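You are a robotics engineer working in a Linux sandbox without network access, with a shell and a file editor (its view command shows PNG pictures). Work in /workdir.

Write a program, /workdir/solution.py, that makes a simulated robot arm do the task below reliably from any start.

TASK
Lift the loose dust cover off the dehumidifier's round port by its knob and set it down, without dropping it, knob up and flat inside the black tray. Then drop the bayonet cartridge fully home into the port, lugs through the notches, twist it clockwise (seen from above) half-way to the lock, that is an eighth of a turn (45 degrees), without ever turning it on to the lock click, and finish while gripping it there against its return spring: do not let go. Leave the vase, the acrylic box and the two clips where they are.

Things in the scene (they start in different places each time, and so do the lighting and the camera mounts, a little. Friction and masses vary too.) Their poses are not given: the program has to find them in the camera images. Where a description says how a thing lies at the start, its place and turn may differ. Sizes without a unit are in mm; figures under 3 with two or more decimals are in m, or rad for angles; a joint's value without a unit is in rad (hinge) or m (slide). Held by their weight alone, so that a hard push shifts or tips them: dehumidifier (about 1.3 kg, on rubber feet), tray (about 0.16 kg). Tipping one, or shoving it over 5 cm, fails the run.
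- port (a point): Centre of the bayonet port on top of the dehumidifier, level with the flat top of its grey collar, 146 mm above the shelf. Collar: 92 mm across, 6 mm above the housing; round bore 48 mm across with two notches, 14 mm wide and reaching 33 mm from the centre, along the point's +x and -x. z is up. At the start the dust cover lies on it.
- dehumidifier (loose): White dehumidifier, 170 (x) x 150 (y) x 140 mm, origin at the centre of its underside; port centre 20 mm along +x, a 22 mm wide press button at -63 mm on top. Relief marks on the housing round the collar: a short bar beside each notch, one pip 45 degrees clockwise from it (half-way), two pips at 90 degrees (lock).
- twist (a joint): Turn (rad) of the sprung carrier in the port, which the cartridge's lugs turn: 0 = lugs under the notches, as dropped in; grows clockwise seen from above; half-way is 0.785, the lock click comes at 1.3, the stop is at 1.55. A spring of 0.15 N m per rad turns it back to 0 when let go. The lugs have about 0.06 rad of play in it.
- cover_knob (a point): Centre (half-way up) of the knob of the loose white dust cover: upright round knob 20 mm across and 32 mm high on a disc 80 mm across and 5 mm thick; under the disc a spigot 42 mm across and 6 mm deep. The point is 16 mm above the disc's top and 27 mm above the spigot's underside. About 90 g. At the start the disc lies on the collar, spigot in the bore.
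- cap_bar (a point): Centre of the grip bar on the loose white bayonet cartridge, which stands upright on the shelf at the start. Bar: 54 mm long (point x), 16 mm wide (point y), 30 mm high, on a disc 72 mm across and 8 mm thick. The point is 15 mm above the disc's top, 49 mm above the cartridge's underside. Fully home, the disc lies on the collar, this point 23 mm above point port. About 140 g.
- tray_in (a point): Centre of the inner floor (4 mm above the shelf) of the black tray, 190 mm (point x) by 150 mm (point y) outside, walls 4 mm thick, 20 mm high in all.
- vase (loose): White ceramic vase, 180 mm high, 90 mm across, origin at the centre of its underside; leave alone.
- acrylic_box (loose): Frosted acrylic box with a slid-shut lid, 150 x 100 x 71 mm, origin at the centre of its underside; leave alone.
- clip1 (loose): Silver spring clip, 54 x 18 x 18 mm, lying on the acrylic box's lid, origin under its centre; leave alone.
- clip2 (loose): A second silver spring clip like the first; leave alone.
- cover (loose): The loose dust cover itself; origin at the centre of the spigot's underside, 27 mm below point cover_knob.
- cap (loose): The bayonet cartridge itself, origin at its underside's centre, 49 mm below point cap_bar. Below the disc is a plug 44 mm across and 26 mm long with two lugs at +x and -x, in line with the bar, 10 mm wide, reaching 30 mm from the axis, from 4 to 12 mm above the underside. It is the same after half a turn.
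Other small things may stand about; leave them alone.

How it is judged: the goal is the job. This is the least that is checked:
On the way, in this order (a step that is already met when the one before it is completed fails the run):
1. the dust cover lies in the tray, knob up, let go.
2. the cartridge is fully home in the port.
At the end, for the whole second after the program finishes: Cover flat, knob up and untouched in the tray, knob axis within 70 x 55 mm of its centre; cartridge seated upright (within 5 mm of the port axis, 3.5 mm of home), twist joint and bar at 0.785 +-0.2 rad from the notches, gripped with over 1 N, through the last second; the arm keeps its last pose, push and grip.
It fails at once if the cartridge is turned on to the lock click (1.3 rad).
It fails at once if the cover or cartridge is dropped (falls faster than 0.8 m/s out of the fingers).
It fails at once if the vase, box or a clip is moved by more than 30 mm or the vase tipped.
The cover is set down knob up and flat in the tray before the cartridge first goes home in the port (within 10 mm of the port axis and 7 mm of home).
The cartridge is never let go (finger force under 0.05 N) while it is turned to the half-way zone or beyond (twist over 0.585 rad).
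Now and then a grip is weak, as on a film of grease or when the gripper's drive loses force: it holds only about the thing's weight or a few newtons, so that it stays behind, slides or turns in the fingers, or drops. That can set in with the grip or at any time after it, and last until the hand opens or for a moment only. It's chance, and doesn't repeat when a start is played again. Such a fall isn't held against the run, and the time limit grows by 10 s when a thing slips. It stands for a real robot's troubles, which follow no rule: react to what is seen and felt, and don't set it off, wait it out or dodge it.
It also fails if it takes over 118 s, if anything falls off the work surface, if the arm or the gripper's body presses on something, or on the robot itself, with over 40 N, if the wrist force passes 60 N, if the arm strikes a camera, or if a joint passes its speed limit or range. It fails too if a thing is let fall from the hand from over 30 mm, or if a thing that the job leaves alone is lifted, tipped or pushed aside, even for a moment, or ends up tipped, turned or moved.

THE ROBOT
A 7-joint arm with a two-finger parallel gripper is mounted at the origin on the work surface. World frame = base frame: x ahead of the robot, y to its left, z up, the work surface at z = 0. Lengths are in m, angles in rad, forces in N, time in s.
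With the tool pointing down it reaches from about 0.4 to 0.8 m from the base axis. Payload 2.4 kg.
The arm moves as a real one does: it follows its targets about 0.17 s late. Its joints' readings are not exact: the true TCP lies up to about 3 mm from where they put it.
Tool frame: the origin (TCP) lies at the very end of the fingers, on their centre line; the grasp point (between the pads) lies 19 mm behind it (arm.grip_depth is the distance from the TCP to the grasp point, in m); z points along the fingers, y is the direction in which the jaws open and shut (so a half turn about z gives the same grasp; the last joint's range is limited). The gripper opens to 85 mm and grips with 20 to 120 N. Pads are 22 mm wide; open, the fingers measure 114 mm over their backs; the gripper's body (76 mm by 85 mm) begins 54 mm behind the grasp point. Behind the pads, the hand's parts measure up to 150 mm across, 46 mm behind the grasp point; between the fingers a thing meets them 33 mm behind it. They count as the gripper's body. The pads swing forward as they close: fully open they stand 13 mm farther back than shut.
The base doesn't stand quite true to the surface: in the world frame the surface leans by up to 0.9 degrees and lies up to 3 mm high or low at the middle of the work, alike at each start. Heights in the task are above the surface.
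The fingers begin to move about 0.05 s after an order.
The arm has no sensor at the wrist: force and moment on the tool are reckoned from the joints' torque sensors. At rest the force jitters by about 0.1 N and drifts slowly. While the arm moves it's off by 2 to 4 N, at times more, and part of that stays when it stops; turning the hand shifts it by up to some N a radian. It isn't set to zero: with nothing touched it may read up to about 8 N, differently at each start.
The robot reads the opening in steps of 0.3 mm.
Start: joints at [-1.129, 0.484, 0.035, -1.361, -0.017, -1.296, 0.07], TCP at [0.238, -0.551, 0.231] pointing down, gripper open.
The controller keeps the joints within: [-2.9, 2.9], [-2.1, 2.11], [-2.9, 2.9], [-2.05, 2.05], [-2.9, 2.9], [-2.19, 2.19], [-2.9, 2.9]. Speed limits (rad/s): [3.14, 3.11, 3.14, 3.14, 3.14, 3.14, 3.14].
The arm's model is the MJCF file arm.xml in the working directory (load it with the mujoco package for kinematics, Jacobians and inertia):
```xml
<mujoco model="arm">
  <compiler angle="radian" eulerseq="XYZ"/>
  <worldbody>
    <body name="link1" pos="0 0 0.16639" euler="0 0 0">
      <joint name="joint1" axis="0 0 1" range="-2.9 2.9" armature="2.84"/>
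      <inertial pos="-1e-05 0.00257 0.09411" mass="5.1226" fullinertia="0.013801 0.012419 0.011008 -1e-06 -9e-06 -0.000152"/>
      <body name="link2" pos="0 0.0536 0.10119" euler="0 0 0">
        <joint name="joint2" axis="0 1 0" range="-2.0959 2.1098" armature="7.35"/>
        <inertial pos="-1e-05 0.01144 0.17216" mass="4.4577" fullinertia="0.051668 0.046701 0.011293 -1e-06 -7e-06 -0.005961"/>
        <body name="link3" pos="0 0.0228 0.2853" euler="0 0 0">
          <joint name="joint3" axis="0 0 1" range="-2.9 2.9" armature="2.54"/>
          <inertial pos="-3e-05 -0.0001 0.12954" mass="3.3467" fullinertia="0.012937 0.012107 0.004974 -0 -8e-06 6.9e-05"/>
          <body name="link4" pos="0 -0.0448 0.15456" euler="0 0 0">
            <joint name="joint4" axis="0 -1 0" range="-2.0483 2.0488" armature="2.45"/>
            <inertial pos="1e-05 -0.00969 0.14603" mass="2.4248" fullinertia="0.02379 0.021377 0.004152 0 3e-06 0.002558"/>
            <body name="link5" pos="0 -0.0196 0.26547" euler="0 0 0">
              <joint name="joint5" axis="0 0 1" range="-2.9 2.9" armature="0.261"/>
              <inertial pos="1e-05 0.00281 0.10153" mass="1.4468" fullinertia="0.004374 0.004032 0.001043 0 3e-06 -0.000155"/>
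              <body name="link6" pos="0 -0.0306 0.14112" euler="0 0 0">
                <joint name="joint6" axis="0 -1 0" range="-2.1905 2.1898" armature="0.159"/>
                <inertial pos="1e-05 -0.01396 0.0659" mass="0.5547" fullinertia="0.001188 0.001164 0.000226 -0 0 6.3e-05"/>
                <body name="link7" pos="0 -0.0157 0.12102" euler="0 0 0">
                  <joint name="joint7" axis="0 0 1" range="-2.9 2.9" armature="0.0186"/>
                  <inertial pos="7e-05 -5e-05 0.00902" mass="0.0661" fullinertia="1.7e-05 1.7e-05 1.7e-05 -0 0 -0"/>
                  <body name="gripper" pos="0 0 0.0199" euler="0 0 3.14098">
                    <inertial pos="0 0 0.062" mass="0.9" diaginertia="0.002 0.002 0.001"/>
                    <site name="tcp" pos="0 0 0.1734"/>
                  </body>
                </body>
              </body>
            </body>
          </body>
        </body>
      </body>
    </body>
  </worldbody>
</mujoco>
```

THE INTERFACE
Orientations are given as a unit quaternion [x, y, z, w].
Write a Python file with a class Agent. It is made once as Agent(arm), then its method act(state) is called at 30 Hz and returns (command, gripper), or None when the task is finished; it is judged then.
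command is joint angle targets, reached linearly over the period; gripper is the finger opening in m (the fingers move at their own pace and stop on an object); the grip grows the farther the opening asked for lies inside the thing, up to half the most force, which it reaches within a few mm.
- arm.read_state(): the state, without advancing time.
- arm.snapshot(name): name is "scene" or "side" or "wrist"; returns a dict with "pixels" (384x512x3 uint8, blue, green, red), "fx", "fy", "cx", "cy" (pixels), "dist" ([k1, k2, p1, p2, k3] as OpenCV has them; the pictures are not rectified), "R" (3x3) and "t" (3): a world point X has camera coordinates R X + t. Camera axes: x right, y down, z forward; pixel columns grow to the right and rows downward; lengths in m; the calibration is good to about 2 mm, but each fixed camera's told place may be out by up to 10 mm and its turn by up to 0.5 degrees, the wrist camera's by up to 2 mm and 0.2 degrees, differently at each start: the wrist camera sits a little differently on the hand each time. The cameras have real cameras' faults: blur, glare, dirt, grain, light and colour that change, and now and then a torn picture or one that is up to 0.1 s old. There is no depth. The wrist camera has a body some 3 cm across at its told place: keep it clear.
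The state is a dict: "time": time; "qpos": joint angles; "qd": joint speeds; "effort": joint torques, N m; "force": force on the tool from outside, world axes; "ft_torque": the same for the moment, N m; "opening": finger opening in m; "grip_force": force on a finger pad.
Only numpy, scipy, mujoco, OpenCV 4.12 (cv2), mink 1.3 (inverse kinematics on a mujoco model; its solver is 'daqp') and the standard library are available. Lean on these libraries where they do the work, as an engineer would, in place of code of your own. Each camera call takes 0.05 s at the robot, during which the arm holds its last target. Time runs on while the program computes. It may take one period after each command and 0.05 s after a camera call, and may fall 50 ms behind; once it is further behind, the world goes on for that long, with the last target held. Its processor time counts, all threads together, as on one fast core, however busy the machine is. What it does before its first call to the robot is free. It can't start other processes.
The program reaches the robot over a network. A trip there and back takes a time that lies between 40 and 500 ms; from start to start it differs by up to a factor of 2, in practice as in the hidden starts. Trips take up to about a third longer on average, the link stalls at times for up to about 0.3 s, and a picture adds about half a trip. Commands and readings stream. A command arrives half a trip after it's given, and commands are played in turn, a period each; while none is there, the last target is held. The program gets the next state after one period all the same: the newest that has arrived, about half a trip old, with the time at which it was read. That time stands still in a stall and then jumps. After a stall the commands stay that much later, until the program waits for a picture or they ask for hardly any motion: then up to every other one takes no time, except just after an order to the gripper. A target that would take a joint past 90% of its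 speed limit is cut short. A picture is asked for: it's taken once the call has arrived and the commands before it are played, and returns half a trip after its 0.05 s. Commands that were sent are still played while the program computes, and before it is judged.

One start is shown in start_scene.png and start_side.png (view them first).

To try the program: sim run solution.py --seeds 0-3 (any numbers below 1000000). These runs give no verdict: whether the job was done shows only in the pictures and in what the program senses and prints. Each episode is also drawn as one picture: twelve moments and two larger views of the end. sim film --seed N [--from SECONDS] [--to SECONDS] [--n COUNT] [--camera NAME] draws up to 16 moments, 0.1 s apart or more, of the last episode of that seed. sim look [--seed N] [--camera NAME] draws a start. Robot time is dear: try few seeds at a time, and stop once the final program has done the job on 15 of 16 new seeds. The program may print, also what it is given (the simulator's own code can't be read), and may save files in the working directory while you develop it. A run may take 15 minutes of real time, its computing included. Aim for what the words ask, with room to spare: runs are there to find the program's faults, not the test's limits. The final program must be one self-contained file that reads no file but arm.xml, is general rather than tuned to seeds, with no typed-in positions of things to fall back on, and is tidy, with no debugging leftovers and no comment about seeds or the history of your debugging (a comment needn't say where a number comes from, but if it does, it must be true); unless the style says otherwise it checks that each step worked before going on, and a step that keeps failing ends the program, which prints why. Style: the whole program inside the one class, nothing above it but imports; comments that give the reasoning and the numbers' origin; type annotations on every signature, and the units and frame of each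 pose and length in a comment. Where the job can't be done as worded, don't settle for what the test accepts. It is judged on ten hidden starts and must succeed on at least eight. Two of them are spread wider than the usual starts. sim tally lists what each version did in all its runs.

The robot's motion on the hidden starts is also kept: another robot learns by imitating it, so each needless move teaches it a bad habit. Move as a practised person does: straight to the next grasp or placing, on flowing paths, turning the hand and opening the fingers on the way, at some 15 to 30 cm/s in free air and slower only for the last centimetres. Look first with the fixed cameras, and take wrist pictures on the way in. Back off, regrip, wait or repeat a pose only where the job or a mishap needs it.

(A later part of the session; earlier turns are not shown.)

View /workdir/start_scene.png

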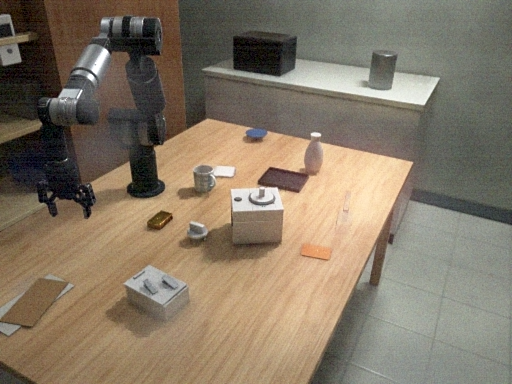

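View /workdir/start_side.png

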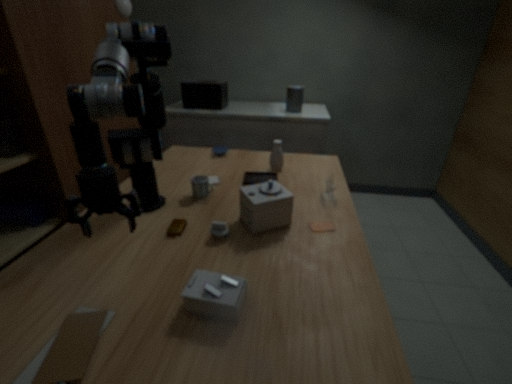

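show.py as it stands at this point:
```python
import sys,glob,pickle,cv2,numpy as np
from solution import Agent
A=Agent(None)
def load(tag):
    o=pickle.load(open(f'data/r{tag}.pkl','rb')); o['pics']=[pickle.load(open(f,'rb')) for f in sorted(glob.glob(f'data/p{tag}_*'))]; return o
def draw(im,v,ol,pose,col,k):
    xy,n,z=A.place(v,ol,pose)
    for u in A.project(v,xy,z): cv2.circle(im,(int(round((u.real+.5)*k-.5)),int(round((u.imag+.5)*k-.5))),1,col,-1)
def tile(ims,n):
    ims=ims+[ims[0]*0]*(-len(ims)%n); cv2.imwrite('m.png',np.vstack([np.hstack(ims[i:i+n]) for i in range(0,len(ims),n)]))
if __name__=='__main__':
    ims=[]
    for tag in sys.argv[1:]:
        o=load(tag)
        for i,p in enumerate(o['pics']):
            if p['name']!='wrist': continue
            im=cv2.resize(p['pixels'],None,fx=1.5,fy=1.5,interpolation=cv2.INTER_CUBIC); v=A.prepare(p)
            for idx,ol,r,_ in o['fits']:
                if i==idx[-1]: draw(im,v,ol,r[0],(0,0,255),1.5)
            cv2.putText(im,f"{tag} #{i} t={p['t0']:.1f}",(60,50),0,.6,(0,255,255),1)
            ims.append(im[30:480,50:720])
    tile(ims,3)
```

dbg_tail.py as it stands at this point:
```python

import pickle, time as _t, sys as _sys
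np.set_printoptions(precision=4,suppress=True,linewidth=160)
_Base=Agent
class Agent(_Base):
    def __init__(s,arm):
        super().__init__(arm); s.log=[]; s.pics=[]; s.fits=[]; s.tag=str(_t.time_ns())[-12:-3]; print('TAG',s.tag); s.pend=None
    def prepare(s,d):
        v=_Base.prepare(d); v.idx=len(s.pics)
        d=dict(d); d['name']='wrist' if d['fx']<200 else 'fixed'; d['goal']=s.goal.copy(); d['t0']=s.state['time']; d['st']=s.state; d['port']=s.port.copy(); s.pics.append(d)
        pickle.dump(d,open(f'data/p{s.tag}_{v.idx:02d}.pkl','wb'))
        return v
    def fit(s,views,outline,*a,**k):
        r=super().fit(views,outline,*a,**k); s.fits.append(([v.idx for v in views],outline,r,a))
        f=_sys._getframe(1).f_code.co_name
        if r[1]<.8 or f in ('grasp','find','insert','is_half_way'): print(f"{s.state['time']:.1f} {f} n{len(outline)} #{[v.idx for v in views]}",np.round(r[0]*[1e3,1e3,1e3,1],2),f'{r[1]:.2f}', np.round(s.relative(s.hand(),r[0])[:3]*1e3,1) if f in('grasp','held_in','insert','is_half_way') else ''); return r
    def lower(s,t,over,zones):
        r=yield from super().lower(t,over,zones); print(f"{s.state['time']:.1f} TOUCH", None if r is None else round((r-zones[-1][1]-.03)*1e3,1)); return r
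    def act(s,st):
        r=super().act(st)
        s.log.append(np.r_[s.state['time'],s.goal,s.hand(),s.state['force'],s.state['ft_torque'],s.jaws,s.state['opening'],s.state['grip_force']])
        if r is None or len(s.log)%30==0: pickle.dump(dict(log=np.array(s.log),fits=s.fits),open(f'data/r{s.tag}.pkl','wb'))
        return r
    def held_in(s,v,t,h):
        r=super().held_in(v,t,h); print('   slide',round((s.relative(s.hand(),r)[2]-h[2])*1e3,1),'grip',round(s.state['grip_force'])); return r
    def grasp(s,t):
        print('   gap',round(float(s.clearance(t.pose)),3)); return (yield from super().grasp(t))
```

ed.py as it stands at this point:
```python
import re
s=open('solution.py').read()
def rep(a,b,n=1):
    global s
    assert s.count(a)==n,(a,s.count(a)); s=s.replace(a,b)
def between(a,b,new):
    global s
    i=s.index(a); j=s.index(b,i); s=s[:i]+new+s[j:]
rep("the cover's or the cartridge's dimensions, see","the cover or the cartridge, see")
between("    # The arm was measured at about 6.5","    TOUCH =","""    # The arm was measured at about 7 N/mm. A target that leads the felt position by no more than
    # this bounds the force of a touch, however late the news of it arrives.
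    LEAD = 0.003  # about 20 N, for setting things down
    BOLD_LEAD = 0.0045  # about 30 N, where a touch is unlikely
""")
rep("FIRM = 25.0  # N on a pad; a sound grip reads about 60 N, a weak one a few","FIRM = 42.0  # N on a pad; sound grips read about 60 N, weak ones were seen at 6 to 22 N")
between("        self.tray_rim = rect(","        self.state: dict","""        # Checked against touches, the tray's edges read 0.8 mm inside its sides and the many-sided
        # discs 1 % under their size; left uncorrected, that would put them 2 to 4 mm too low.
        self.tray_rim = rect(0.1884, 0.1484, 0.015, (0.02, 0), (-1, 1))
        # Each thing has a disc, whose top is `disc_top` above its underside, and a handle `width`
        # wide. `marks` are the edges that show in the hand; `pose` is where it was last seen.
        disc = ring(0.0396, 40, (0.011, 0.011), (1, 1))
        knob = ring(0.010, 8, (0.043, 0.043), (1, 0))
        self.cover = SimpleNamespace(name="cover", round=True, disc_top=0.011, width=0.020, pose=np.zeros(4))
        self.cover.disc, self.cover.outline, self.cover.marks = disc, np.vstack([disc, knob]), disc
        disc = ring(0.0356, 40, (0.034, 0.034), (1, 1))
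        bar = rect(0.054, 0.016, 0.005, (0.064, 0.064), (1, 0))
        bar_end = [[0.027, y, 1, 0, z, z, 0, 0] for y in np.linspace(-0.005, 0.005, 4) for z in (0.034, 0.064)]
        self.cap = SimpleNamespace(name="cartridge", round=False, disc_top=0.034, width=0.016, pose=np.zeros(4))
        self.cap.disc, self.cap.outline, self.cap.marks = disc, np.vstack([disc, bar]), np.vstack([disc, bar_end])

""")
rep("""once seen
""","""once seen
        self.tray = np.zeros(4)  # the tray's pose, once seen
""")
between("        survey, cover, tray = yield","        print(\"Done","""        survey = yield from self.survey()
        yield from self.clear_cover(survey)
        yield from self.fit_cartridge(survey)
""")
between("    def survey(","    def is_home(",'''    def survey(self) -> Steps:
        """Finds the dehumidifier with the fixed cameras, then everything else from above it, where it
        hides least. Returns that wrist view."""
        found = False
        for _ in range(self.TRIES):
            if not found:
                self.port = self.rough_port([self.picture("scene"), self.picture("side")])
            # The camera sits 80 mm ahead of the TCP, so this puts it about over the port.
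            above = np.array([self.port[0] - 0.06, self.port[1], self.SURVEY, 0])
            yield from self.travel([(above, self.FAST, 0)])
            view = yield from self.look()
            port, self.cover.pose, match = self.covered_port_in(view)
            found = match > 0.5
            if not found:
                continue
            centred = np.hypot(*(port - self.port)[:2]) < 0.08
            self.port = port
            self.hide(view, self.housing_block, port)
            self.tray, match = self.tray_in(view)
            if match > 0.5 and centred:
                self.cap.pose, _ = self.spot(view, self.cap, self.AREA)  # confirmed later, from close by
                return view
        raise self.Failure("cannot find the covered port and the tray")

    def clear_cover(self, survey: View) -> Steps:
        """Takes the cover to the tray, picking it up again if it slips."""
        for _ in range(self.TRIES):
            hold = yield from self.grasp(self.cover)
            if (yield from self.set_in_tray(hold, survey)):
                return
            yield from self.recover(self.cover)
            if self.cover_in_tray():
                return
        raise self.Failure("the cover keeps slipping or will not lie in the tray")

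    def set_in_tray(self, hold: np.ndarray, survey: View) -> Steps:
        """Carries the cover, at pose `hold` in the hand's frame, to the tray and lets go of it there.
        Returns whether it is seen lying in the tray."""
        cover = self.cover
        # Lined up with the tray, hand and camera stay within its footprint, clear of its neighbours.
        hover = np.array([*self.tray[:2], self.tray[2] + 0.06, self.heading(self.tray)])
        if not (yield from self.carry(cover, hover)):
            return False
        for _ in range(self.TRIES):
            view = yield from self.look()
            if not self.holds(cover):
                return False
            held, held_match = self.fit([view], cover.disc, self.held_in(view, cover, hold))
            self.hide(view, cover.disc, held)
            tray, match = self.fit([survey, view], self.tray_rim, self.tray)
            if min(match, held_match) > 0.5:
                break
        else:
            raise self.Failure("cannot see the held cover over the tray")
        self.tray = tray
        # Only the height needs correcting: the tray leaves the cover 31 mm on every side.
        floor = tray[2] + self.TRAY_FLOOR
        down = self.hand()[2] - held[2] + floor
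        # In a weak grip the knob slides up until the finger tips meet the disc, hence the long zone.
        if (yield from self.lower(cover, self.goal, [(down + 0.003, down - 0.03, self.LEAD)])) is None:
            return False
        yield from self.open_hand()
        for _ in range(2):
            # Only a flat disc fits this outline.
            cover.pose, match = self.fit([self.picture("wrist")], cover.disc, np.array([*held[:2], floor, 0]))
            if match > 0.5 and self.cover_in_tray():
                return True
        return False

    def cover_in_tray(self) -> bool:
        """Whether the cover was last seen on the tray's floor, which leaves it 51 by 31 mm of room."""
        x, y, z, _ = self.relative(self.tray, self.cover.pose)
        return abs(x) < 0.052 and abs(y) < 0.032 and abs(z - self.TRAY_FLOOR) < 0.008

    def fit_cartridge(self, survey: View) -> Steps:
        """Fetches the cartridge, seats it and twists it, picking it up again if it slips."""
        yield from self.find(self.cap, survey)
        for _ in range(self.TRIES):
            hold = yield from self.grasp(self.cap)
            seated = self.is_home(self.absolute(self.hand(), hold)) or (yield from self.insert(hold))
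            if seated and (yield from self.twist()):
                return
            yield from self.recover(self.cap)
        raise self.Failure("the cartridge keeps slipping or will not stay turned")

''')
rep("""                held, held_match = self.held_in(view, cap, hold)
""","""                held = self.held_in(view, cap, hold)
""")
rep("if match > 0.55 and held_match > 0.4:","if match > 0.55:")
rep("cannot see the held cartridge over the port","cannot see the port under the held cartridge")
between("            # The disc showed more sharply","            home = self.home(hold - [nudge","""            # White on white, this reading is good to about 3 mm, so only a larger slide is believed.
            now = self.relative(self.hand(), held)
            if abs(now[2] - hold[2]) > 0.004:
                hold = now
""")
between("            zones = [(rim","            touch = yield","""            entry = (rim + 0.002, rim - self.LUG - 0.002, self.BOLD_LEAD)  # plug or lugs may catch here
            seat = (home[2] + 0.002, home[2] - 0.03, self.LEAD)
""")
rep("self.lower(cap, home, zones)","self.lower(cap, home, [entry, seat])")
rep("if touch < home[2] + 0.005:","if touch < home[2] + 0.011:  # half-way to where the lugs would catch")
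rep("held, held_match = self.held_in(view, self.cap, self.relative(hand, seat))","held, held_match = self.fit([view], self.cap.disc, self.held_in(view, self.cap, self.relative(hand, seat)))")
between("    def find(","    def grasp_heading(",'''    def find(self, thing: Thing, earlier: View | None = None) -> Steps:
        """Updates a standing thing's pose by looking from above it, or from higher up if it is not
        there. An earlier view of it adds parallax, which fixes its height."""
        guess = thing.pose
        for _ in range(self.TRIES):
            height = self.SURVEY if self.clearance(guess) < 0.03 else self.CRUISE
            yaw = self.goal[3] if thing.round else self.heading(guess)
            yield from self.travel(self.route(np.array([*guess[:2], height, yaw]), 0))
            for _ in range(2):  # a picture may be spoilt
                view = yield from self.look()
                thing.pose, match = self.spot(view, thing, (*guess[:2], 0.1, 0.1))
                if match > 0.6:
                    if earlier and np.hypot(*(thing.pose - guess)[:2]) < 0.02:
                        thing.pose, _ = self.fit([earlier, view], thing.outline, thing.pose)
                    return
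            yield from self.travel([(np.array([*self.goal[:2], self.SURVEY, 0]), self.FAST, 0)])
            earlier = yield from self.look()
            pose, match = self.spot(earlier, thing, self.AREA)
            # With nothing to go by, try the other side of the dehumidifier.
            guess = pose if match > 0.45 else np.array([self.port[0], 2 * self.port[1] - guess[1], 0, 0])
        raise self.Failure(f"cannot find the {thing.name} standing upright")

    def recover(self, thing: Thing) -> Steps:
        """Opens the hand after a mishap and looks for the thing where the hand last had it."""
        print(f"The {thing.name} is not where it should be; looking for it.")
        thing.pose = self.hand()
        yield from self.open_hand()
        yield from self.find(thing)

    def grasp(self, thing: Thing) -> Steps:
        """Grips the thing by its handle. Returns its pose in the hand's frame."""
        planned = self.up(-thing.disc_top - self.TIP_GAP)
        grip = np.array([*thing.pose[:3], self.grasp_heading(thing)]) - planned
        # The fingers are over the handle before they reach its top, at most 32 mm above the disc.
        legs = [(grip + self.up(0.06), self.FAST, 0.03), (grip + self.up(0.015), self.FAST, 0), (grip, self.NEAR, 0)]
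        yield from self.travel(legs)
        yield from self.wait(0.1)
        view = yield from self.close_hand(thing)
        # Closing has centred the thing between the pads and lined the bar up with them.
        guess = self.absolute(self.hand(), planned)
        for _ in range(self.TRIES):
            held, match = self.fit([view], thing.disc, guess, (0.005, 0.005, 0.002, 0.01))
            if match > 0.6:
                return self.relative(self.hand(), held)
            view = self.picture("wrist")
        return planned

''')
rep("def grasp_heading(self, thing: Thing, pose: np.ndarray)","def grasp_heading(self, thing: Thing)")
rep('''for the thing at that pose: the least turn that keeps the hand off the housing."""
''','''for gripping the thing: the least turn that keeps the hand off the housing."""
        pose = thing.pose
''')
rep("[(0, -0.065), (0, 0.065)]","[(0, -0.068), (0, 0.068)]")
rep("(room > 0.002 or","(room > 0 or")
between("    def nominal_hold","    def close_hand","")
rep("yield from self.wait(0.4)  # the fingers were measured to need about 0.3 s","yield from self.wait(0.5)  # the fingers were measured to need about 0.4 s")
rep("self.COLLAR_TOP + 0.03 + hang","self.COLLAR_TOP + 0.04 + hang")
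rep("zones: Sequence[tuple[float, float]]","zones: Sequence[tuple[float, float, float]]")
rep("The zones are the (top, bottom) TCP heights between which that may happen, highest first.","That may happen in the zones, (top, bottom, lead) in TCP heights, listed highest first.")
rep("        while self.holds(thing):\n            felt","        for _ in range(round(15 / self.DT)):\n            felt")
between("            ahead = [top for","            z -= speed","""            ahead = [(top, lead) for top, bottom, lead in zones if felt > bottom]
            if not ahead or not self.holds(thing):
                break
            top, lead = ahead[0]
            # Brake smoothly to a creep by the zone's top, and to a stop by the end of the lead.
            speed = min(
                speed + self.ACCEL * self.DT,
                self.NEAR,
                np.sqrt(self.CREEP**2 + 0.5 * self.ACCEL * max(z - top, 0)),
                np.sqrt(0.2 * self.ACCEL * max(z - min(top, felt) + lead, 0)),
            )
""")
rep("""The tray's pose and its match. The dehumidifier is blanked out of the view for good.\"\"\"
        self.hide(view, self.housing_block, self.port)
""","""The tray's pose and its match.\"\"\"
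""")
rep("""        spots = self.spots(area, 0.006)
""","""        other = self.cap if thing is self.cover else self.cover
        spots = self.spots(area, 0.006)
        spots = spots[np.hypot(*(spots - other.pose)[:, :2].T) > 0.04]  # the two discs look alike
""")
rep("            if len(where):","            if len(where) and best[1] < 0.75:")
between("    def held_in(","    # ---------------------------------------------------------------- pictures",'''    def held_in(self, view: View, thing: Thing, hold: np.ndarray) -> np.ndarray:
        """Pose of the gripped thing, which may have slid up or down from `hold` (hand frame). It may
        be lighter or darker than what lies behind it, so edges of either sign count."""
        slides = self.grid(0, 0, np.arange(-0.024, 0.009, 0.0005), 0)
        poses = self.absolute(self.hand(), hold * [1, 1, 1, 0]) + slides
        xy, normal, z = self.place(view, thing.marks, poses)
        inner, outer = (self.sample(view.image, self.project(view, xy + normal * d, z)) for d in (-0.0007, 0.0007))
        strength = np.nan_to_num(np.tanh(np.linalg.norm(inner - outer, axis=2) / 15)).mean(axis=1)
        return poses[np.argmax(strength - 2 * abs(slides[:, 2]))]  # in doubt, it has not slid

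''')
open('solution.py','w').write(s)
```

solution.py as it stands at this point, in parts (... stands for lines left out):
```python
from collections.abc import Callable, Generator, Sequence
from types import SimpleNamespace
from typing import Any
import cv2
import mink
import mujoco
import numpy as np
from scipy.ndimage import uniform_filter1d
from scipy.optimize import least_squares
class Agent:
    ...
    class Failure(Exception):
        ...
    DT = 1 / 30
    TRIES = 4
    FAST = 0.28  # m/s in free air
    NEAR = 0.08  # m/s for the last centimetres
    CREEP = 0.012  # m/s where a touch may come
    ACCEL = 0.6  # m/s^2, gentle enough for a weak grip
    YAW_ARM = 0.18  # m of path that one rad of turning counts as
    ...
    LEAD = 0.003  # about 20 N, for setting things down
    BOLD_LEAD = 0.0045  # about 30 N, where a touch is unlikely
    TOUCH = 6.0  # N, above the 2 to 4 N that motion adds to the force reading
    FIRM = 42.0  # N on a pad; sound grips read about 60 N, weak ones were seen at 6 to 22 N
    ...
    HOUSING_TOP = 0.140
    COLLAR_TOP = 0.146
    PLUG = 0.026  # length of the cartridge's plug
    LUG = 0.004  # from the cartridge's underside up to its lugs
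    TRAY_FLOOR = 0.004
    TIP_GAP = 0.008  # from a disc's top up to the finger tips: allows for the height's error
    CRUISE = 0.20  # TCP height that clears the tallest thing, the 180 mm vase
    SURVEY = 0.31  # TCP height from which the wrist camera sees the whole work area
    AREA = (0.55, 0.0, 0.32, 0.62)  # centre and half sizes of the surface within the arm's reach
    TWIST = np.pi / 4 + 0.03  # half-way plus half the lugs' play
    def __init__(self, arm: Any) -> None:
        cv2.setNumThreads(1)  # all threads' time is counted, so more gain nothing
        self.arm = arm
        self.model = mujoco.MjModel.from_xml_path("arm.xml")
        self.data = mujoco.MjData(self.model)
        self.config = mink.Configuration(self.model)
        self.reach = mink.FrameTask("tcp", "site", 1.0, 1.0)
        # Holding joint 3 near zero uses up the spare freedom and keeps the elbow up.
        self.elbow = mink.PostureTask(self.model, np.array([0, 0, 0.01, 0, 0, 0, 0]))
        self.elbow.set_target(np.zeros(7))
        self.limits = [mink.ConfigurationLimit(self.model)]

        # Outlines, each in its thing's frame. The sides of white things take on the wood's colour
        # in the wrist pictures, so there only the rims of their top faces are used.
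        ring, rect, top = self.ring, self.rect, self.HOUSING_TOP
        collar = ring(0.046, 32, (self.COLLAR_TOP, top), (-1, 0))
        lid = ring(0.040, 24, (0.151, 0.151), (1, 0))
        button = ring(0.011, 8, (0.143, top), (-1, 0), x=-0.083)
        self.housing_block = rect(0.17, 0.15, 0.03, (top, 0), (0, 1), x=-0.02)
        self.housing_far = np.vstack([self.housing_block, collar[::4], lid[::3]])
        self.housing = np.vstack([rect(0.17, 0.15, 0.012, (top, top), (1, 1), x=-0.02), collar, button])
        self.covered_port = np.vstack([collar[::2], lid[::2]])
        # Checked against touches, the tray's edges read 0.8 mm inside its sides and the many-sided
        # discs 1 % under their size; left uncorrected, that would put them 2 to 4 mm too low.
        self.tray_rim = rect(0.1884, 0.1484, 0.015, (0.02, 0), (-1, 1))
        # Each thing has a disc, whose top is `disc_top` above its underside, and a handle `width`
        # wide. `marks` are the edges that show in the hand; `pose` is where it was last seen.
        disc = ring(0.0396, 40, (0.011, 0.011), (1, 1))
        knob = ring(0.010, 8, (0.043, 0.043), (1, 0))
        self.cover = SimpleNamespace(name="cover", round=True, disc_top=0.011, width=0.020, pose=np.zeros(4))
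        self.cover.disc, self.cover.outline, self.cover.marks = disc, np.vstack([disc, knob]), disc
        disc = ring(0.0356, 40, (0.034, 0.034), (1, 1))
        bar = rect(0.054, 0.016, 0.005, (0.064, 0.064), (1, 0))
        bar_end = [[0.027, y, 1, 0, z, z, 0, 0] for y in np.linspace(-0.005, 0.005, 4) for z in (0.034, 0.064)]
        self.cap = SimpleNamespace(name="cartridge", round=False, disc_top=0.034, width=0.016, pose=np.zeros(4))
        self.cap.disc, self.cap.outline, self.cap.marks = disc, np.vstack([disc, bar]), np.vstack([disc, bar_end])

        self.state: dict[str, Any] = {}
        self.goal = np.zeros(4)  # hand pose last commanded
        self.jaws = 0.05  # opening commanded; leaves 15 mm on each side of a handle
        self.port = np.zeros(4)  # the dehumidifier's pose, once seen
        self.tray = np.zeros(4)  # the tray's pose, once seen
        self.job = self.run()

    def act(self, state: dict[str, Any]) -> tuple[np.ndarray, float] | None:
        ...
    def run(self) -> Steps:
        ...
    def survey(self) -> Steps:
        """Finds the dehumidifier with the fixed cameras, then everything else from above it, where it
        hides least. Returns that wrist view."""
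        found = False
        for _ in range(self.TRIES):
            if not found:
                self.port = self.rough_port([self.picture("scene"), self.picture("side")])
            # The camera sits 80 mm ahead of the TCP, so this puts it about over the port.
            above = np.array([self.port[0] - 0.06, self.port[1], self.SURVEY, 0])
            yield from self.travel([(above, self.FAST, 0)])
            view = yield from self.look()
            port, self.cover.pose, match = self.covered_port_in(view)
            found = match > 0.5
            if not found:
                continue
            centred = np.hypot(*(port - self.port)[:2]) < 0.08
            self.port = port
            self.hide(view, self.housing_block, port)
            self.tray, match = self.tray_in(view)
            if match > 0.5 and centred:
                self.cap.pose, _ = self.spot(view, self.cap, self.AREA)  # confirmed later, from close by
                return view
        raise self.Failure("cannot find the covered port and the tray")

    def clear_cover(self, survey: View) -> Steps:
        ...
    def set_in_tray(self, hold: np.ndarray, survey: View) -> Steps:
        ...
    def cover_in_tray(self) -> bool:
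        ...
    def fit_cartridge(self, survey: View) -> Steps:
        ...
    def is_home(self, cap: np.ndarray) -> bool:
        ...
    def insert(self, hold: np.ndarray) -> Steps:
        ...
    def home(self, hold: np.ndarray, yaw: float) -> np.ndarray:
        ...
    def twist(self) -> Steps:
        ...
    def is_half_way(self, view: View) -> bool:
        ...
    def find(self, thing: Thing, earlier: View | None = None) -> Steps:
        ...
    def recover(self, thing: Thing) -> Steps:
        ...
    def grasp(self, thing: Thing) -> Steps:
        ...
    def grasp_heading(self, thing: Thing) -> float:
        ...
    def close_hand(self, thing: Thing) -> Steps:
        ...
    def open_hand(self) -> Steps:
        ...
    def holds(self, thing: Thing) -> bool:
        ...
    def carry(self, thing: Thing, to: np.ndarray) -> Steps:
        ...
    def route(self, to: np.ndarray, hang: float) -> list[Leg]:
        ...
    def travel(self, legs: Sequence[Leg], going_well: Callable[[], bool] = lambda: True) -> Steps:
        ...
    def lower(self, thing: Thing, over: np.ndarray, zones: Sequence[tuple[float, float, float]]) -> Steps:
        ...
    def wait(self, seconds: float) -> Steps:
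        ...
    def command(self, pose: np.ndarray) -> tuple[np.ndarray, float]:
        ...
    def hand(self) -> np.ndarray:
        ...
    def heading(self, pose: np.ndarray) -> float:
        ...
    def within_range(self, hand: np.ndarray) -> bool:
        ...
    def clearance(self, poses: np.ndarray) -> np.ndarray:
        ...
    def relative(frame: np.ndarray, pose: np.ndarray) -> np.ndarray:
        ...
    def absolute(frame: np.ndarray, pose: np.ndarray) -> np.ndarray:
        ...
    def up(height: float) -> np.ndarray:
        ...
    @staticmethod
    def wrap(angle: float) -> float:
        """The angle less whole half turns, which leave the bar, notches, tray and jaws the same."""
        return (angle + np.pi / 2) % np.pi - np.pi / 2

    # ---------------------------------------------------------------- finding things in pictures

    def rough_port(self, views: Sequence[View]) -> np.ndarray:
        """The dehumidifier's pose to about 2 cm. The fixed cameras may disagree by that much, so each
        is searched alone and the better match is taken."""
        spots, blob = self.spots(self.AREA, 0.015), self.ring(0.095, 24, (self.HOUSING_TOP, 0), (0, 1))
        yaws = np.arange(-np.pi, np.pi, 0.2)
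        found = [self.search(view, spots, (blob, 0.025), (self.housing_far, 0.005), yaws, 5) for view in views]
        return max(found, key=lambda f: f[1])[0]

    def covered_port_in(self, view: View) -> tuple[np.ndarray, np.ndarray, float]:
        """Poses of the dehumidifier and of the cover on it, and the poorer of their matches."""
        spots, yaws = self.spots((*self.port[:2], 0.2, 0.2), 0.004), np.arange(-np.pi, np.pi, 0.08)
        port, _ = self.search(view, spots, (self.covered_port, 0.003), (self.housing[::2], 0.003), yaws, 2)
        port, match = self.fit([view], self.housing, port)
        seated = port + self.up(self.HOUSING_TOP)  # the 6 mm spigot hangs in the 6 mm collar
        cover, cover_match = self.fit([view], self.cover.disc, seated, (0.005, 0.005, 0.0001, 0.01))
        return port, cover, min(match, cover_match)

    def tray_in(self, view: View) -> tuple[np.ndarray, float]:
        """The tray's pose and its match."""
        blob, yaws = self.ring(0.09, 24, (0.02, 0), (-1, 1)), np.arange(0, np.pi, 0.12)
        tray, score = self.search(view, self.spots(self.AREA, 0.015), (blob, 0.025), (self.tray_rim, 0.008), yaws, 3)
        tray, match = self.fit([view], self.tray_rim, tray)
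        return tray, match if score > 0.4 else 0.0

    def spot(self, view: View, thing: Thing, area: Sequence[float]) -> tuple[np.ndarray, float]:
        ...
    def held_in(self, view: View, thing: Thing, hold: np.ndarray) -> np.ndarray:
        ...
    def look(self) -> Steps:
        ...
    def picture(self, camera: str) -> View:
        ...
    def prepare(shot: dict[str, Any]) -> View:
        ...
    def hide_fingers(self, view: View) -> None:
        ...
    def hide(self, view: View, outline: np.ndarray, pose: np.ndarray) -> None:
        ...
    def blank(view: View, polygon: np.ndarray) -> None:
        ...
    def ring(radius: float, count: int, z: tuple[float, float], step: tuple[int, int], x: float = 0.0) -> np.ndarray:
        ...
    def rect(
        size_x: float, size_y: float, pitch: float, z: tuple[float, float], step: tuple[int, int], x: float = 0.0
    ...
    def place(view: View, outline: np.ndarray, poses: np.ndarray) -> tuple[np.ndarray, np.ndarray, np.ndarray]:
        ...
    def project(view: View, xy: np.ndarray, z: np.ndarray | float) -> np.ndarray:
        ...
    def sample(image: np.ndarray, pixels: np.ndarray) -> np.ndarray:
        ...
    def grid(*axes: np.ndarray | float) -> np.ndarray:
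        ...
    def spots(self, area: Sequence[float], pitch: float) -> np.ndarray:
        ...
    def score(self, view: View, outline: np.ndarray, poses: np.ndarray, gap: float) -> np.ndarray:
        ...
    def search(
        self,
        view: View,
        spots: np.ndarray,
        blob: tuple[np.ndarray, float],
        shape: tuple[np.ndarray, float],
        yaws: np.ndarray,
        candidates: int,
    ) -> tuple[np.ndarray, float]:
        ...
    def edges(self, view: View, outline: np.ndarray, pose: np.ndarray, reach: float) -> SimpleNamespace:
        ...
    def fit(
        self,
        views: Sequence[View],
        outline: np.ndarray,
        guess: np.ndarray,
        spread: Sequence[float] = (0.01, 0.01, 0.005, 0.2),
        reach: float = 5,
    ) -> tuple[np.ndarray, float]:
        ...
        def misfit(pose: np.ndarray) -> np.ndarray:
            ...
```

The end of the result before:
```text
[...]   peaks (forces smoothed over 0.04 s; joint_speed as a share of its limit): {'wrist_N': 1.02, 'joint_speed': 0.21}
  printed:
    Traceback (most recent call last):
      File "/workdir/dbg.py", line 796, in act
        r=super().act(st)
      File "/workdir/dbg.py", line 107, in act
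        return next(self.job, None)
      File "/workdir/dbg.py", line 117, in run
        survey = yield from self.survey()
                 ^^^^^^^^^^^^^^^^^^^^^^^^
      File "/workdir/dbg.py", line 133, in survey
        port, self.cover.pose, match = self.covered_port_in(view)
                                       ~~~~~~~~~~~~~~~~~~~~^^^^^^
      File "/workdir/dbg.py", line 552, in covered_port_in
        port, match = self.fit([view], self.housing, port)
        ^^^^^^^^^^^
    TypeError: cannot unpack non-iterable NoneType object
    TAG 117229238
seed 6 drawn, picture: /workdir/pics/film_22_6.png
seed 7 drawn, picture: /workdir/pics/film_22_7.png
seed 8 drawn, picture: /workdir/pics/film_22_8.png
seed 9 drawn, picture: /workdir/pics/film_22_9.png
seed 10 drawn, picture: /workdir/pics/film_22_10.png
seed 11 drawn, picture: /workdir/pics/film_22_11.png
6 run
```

```bash
cd /workdir; sed -i "s/else ''); return r/else '')\n        return r/" dbg_tail.py; mkdir -p looks; for s in $(seq 100 123); do for c in scene side; do f=$(sim look --seed $s --camera $c | awk '{print $2}'); cp $f looks/${s}_$c.png; done; done; ls looks | wc -l
cat > fx.py <<'E'
from show import *
np.set_printoptions(precision=2,suppress=True,linewidth=200)
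def sets():
    S=[pickle.load(open(f,'rb'))['pics'][:2] for f in sorted(glob.glob('data/a*'))]
    S+=[[pickle.load(open(f'data/p115694710_0{i}.pkl','rb')) for i in k] for k in((0,1),(3,4))]
    for s in range(100,124):
        S.append([dict(S[0][i],pixels=cv2.imread(f'looks/{s}_{c}.png')) for i,c in enumerate(('scene','side'))])
    return S
if __name__=='__main__':
    ims=[]
    for P in sets():
        for p in P:
            v=A.prepare(p); spots, blob = A.spots(A.AREA, 0.015), A.ring(0.095, 24, (.14, 0), (0, 1))
            pose,s=A.search(v, spots, (blob, 0.025), (A.housing_far, 0.005), np.arange(-np.pi, np.pi, 0.2), 5)
            im=p['pixels'].copy(); draw(im,v,A.housing_far,pose,(0,0,255),1); im=im[110:330,130:380].copy(); cv2.putText(im,f'{s:.2f}',(5,20),0,.6,(0,255,0),2); ims.append(im)
    tile(ims,8)
E
python fx.py
```

View /workdir/m.png

```text
48
```

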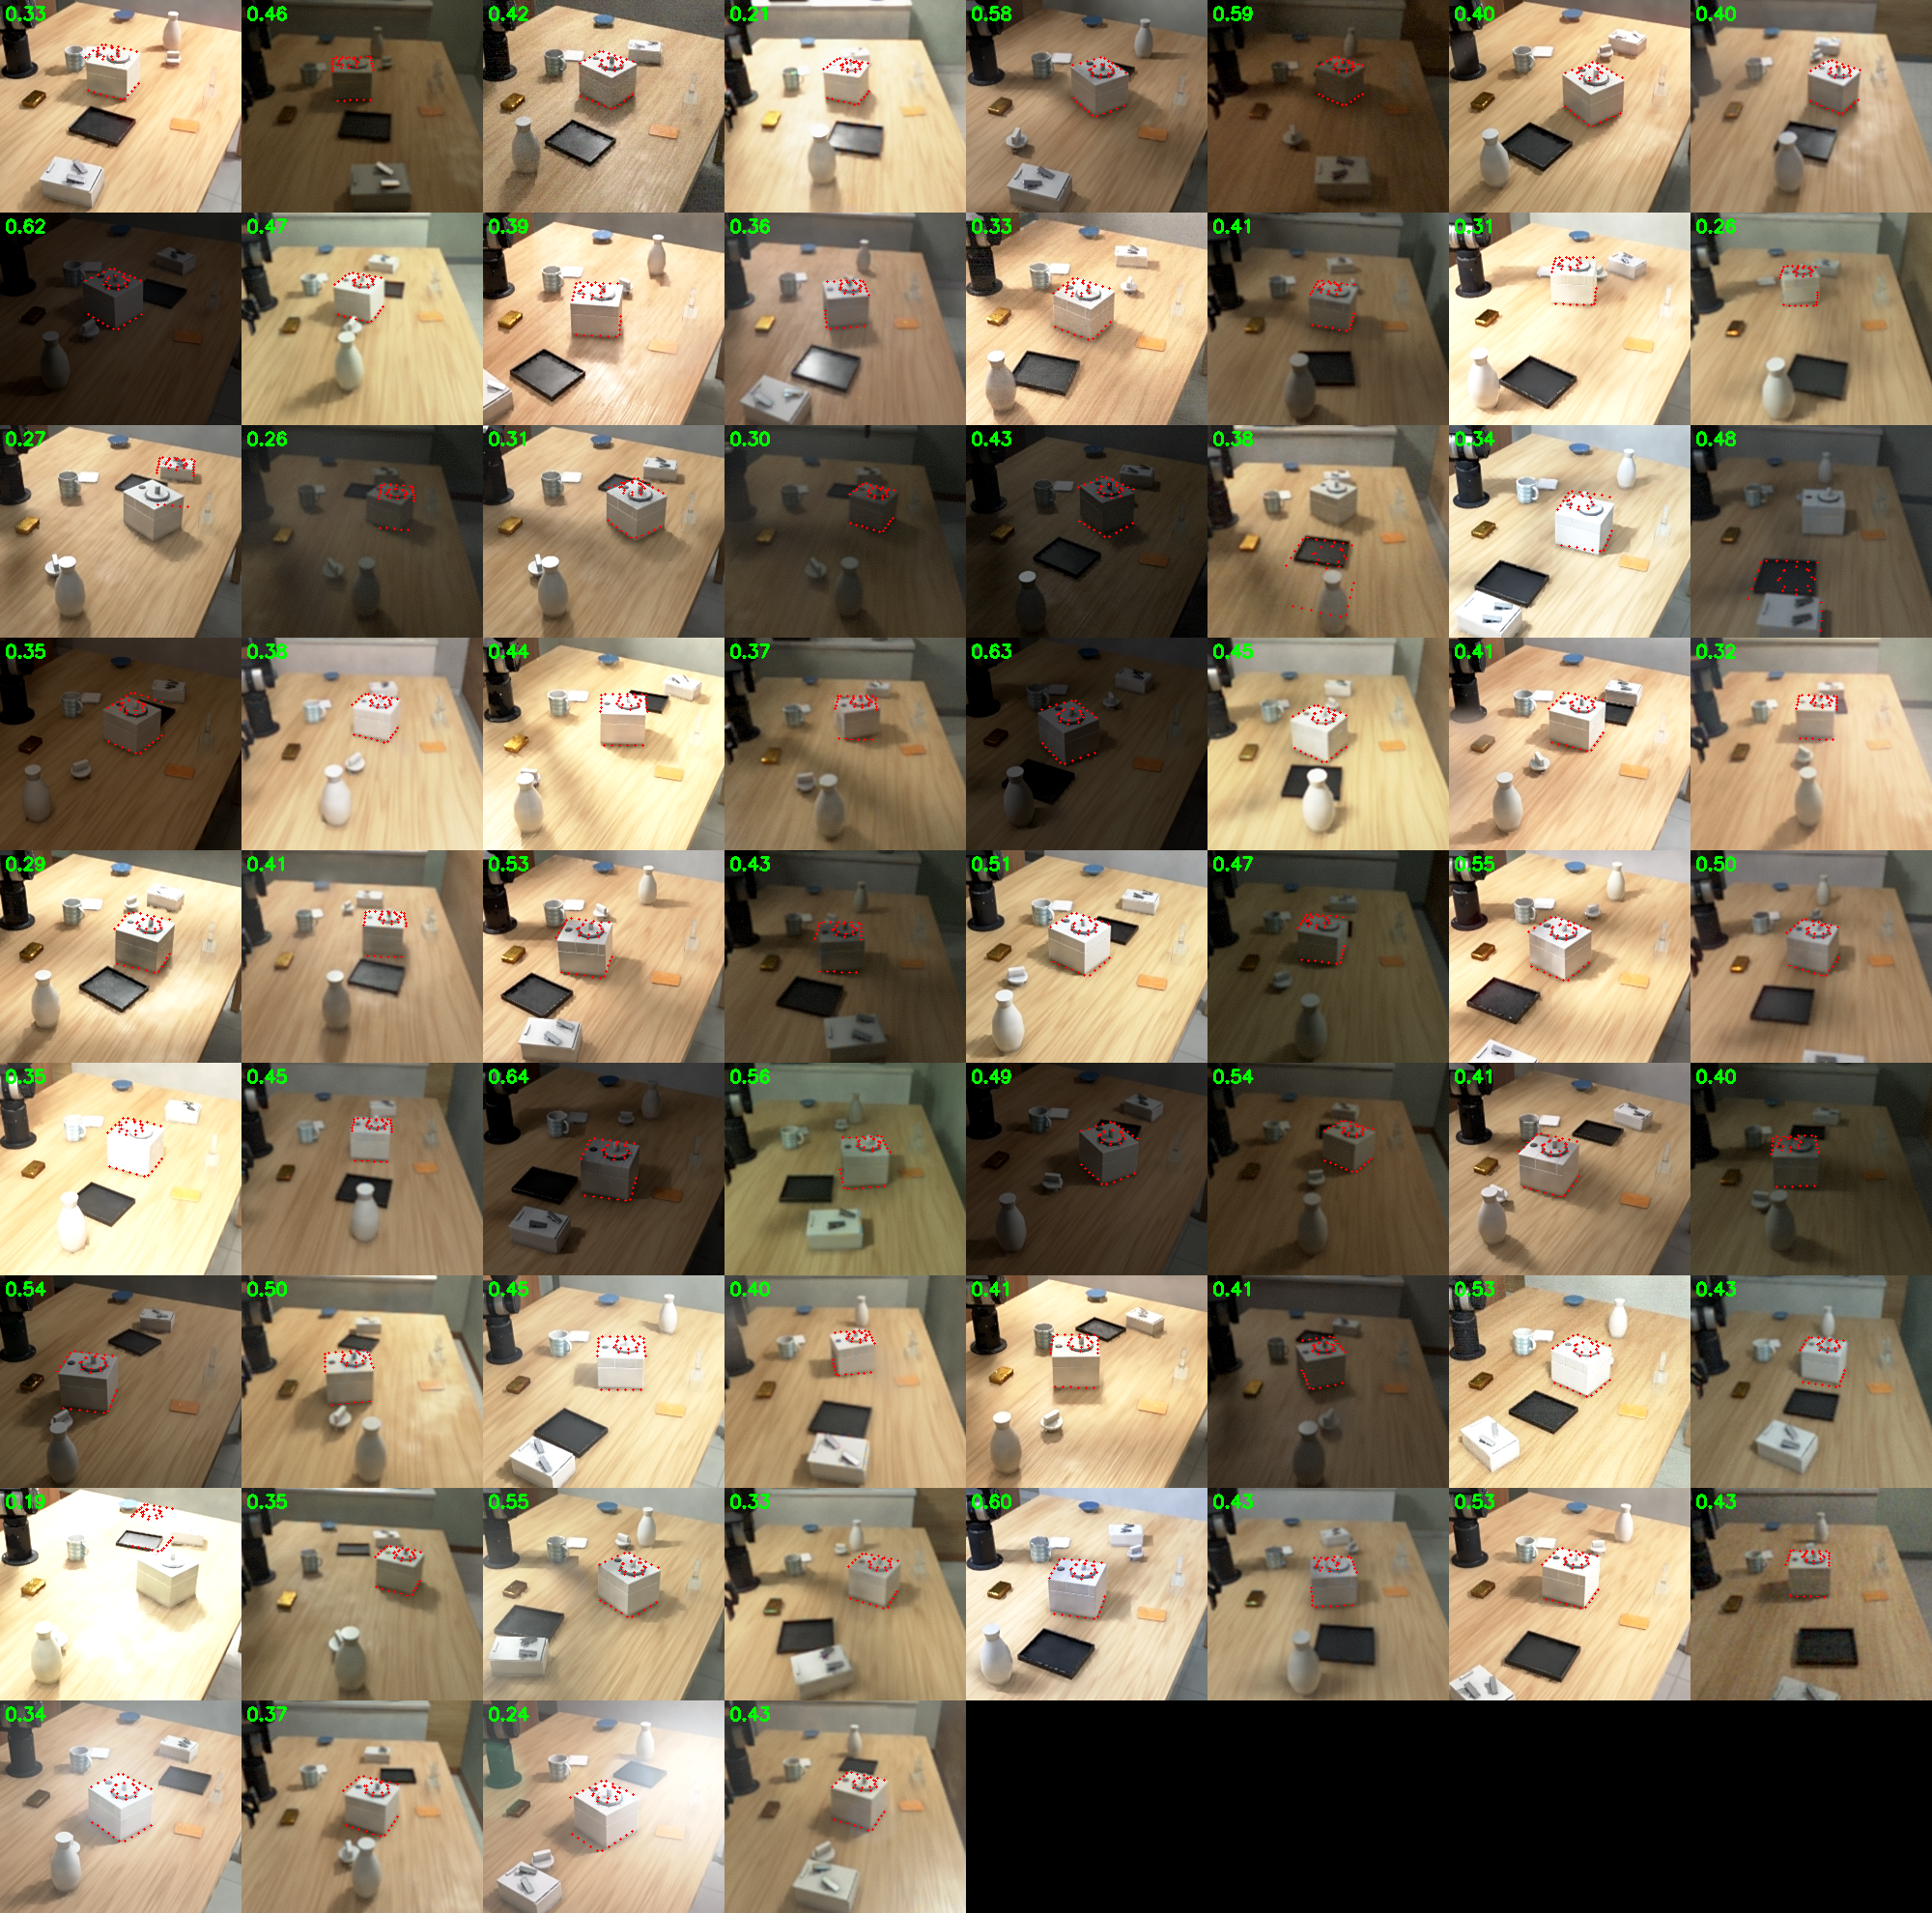

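```bash
cd /workdir; cat > ed2.py <<'E'
exec(open('ed.py').read().split('rep("the cover')[0])
between("    def rough_port(","    def covered_port_in(",'''    def rough_port(self, views: Sequence[View]) -> np.ndarray:
        """Where the dehumidifier stands, to a few cm and without its yaw: it is the only thing big
        enough to make a cylinder 150 mm across and 130 mm high look white to both fixed cameras."""
        spots = self.spots(self.AREA, 0.012)
        rim = 0.075 * np.exp(2j * np.pi * np.arange(10) / 10)
        xy, z = np.tile(np.r_[rim, 0], 3), np.repeat([0.01, 0.07, 0.13], 11)
        centres = spots[:, :1] + 1j * spots[:, 1:2]
        votes = np.zeros(len(spots))
        for view in views:
            # Most of the surface is bare wood. White is greyer than that, and not dark like the tray.
            surface = self.sample(view.tone, self.project(view, centres, 0.0))[:, 0]
            (light, grey), greyest = np.nanmedian(surface, axis=0), np.nanpercentile(surface[:, 1], 95)
            white = np.clip(2 * (view.tone[..., 1] - grey) / (greyest - grey + 0.02), 0, 1)
            white *= np.clip(2 * (view.tone[..., 0] - light + 0.9), 0, 1)
            votes += np.nan_to_num(self.sample(white, self.project(view, centres + xy, z))).mean(axis=1)
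        # Fixed cameras look along the surface, so the peak is long; its middle is steadier than its top.
        near = np.hypot(*(spots - spots[votes.argmax()])[:, :2].T) < 0.1
        return spots[near & (votes >= 0.9 * votes.max())].mean(axis=0)

''')
rep("        self.housing_far = np.vstack([self.housing_block, collar[::4], lid[::3]])\n","")
rep("""            # The camera sits 80 mm ahead of the TCP, so this puts it about over the port.
            above = np.array([self.port[0] - 0.06,""","""            # The camera sits 80 mm ahead of the TCP, so this puts it about over the port.
            above = np.array([self.port[0] - 0.05,""")
open('solution.py','w').write(s)
E
python ed2.py; cat > fx2.py <<'E'
from fx import *
import time
ims=[]
for P in sets():
    vs=[A.prepare(p) for p in P]; t=time.process_time(); pose=A.rough_port(vs); print(pose[:2],round(time.process_time()-t,2),end='; ')
    for p,v in zip(P,vs):
        im=p['pixels'].copy(); draw(im,v,A.ring(.085,24,(.14,0),(0,0)),pose,(0,0,255),1); ims.append(im[110:330,130:380].copy())
tile(ims,8)
E
python fx2.py
```

View /workdir/m.png

```text
[0.48 0.61] 0.04; [0.45 0.32] 0.04; [0.51 0.08] 0.03; [0.6  0.03] 0.03; [ 0.48 -0.  ] 0.03; [0.48 0.05] 0.03; [0.5  0.01] 0.03; [0.43 0.14] 0.03; [0.62 0.13] 0.03; [0.6  0.14] 0.03; [0.52 0.15] 0.03; [ 0.56 -0.03] 0.03; [0.55 0.04] 0.03; [0.63 0.58] 0.03; [ 0.44 -0.07] 0.03; [0.53 0.09] 0.03; [0.48 0.57] 0.03; [ 0.47 -0.05] 0.03; [0.49 0.  ] 0.03; [ 0.5  -0.09] 0.03; [0.53 0.05] 0.03; [ 0.58 -0.11] 0.03; [0.59 0.03] 0.03; [ 0.45 -0.1 ] 0.03; [ 0.46 -0.13] 0.03; [0.54 0.05] 0.03; [0.53 0.59] 0.03; [ 0.55 -0.  ] 0.03; [0.57 0.5 ] 0.03; [ 0.62 -0.03] 0.03; [ 0.52 -0.1 ] 0.03; [0.51 0.6 ] 0.03; [ 0.56 -0.14] 0.03; [ 0.59 -0.07] 0.03;
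```

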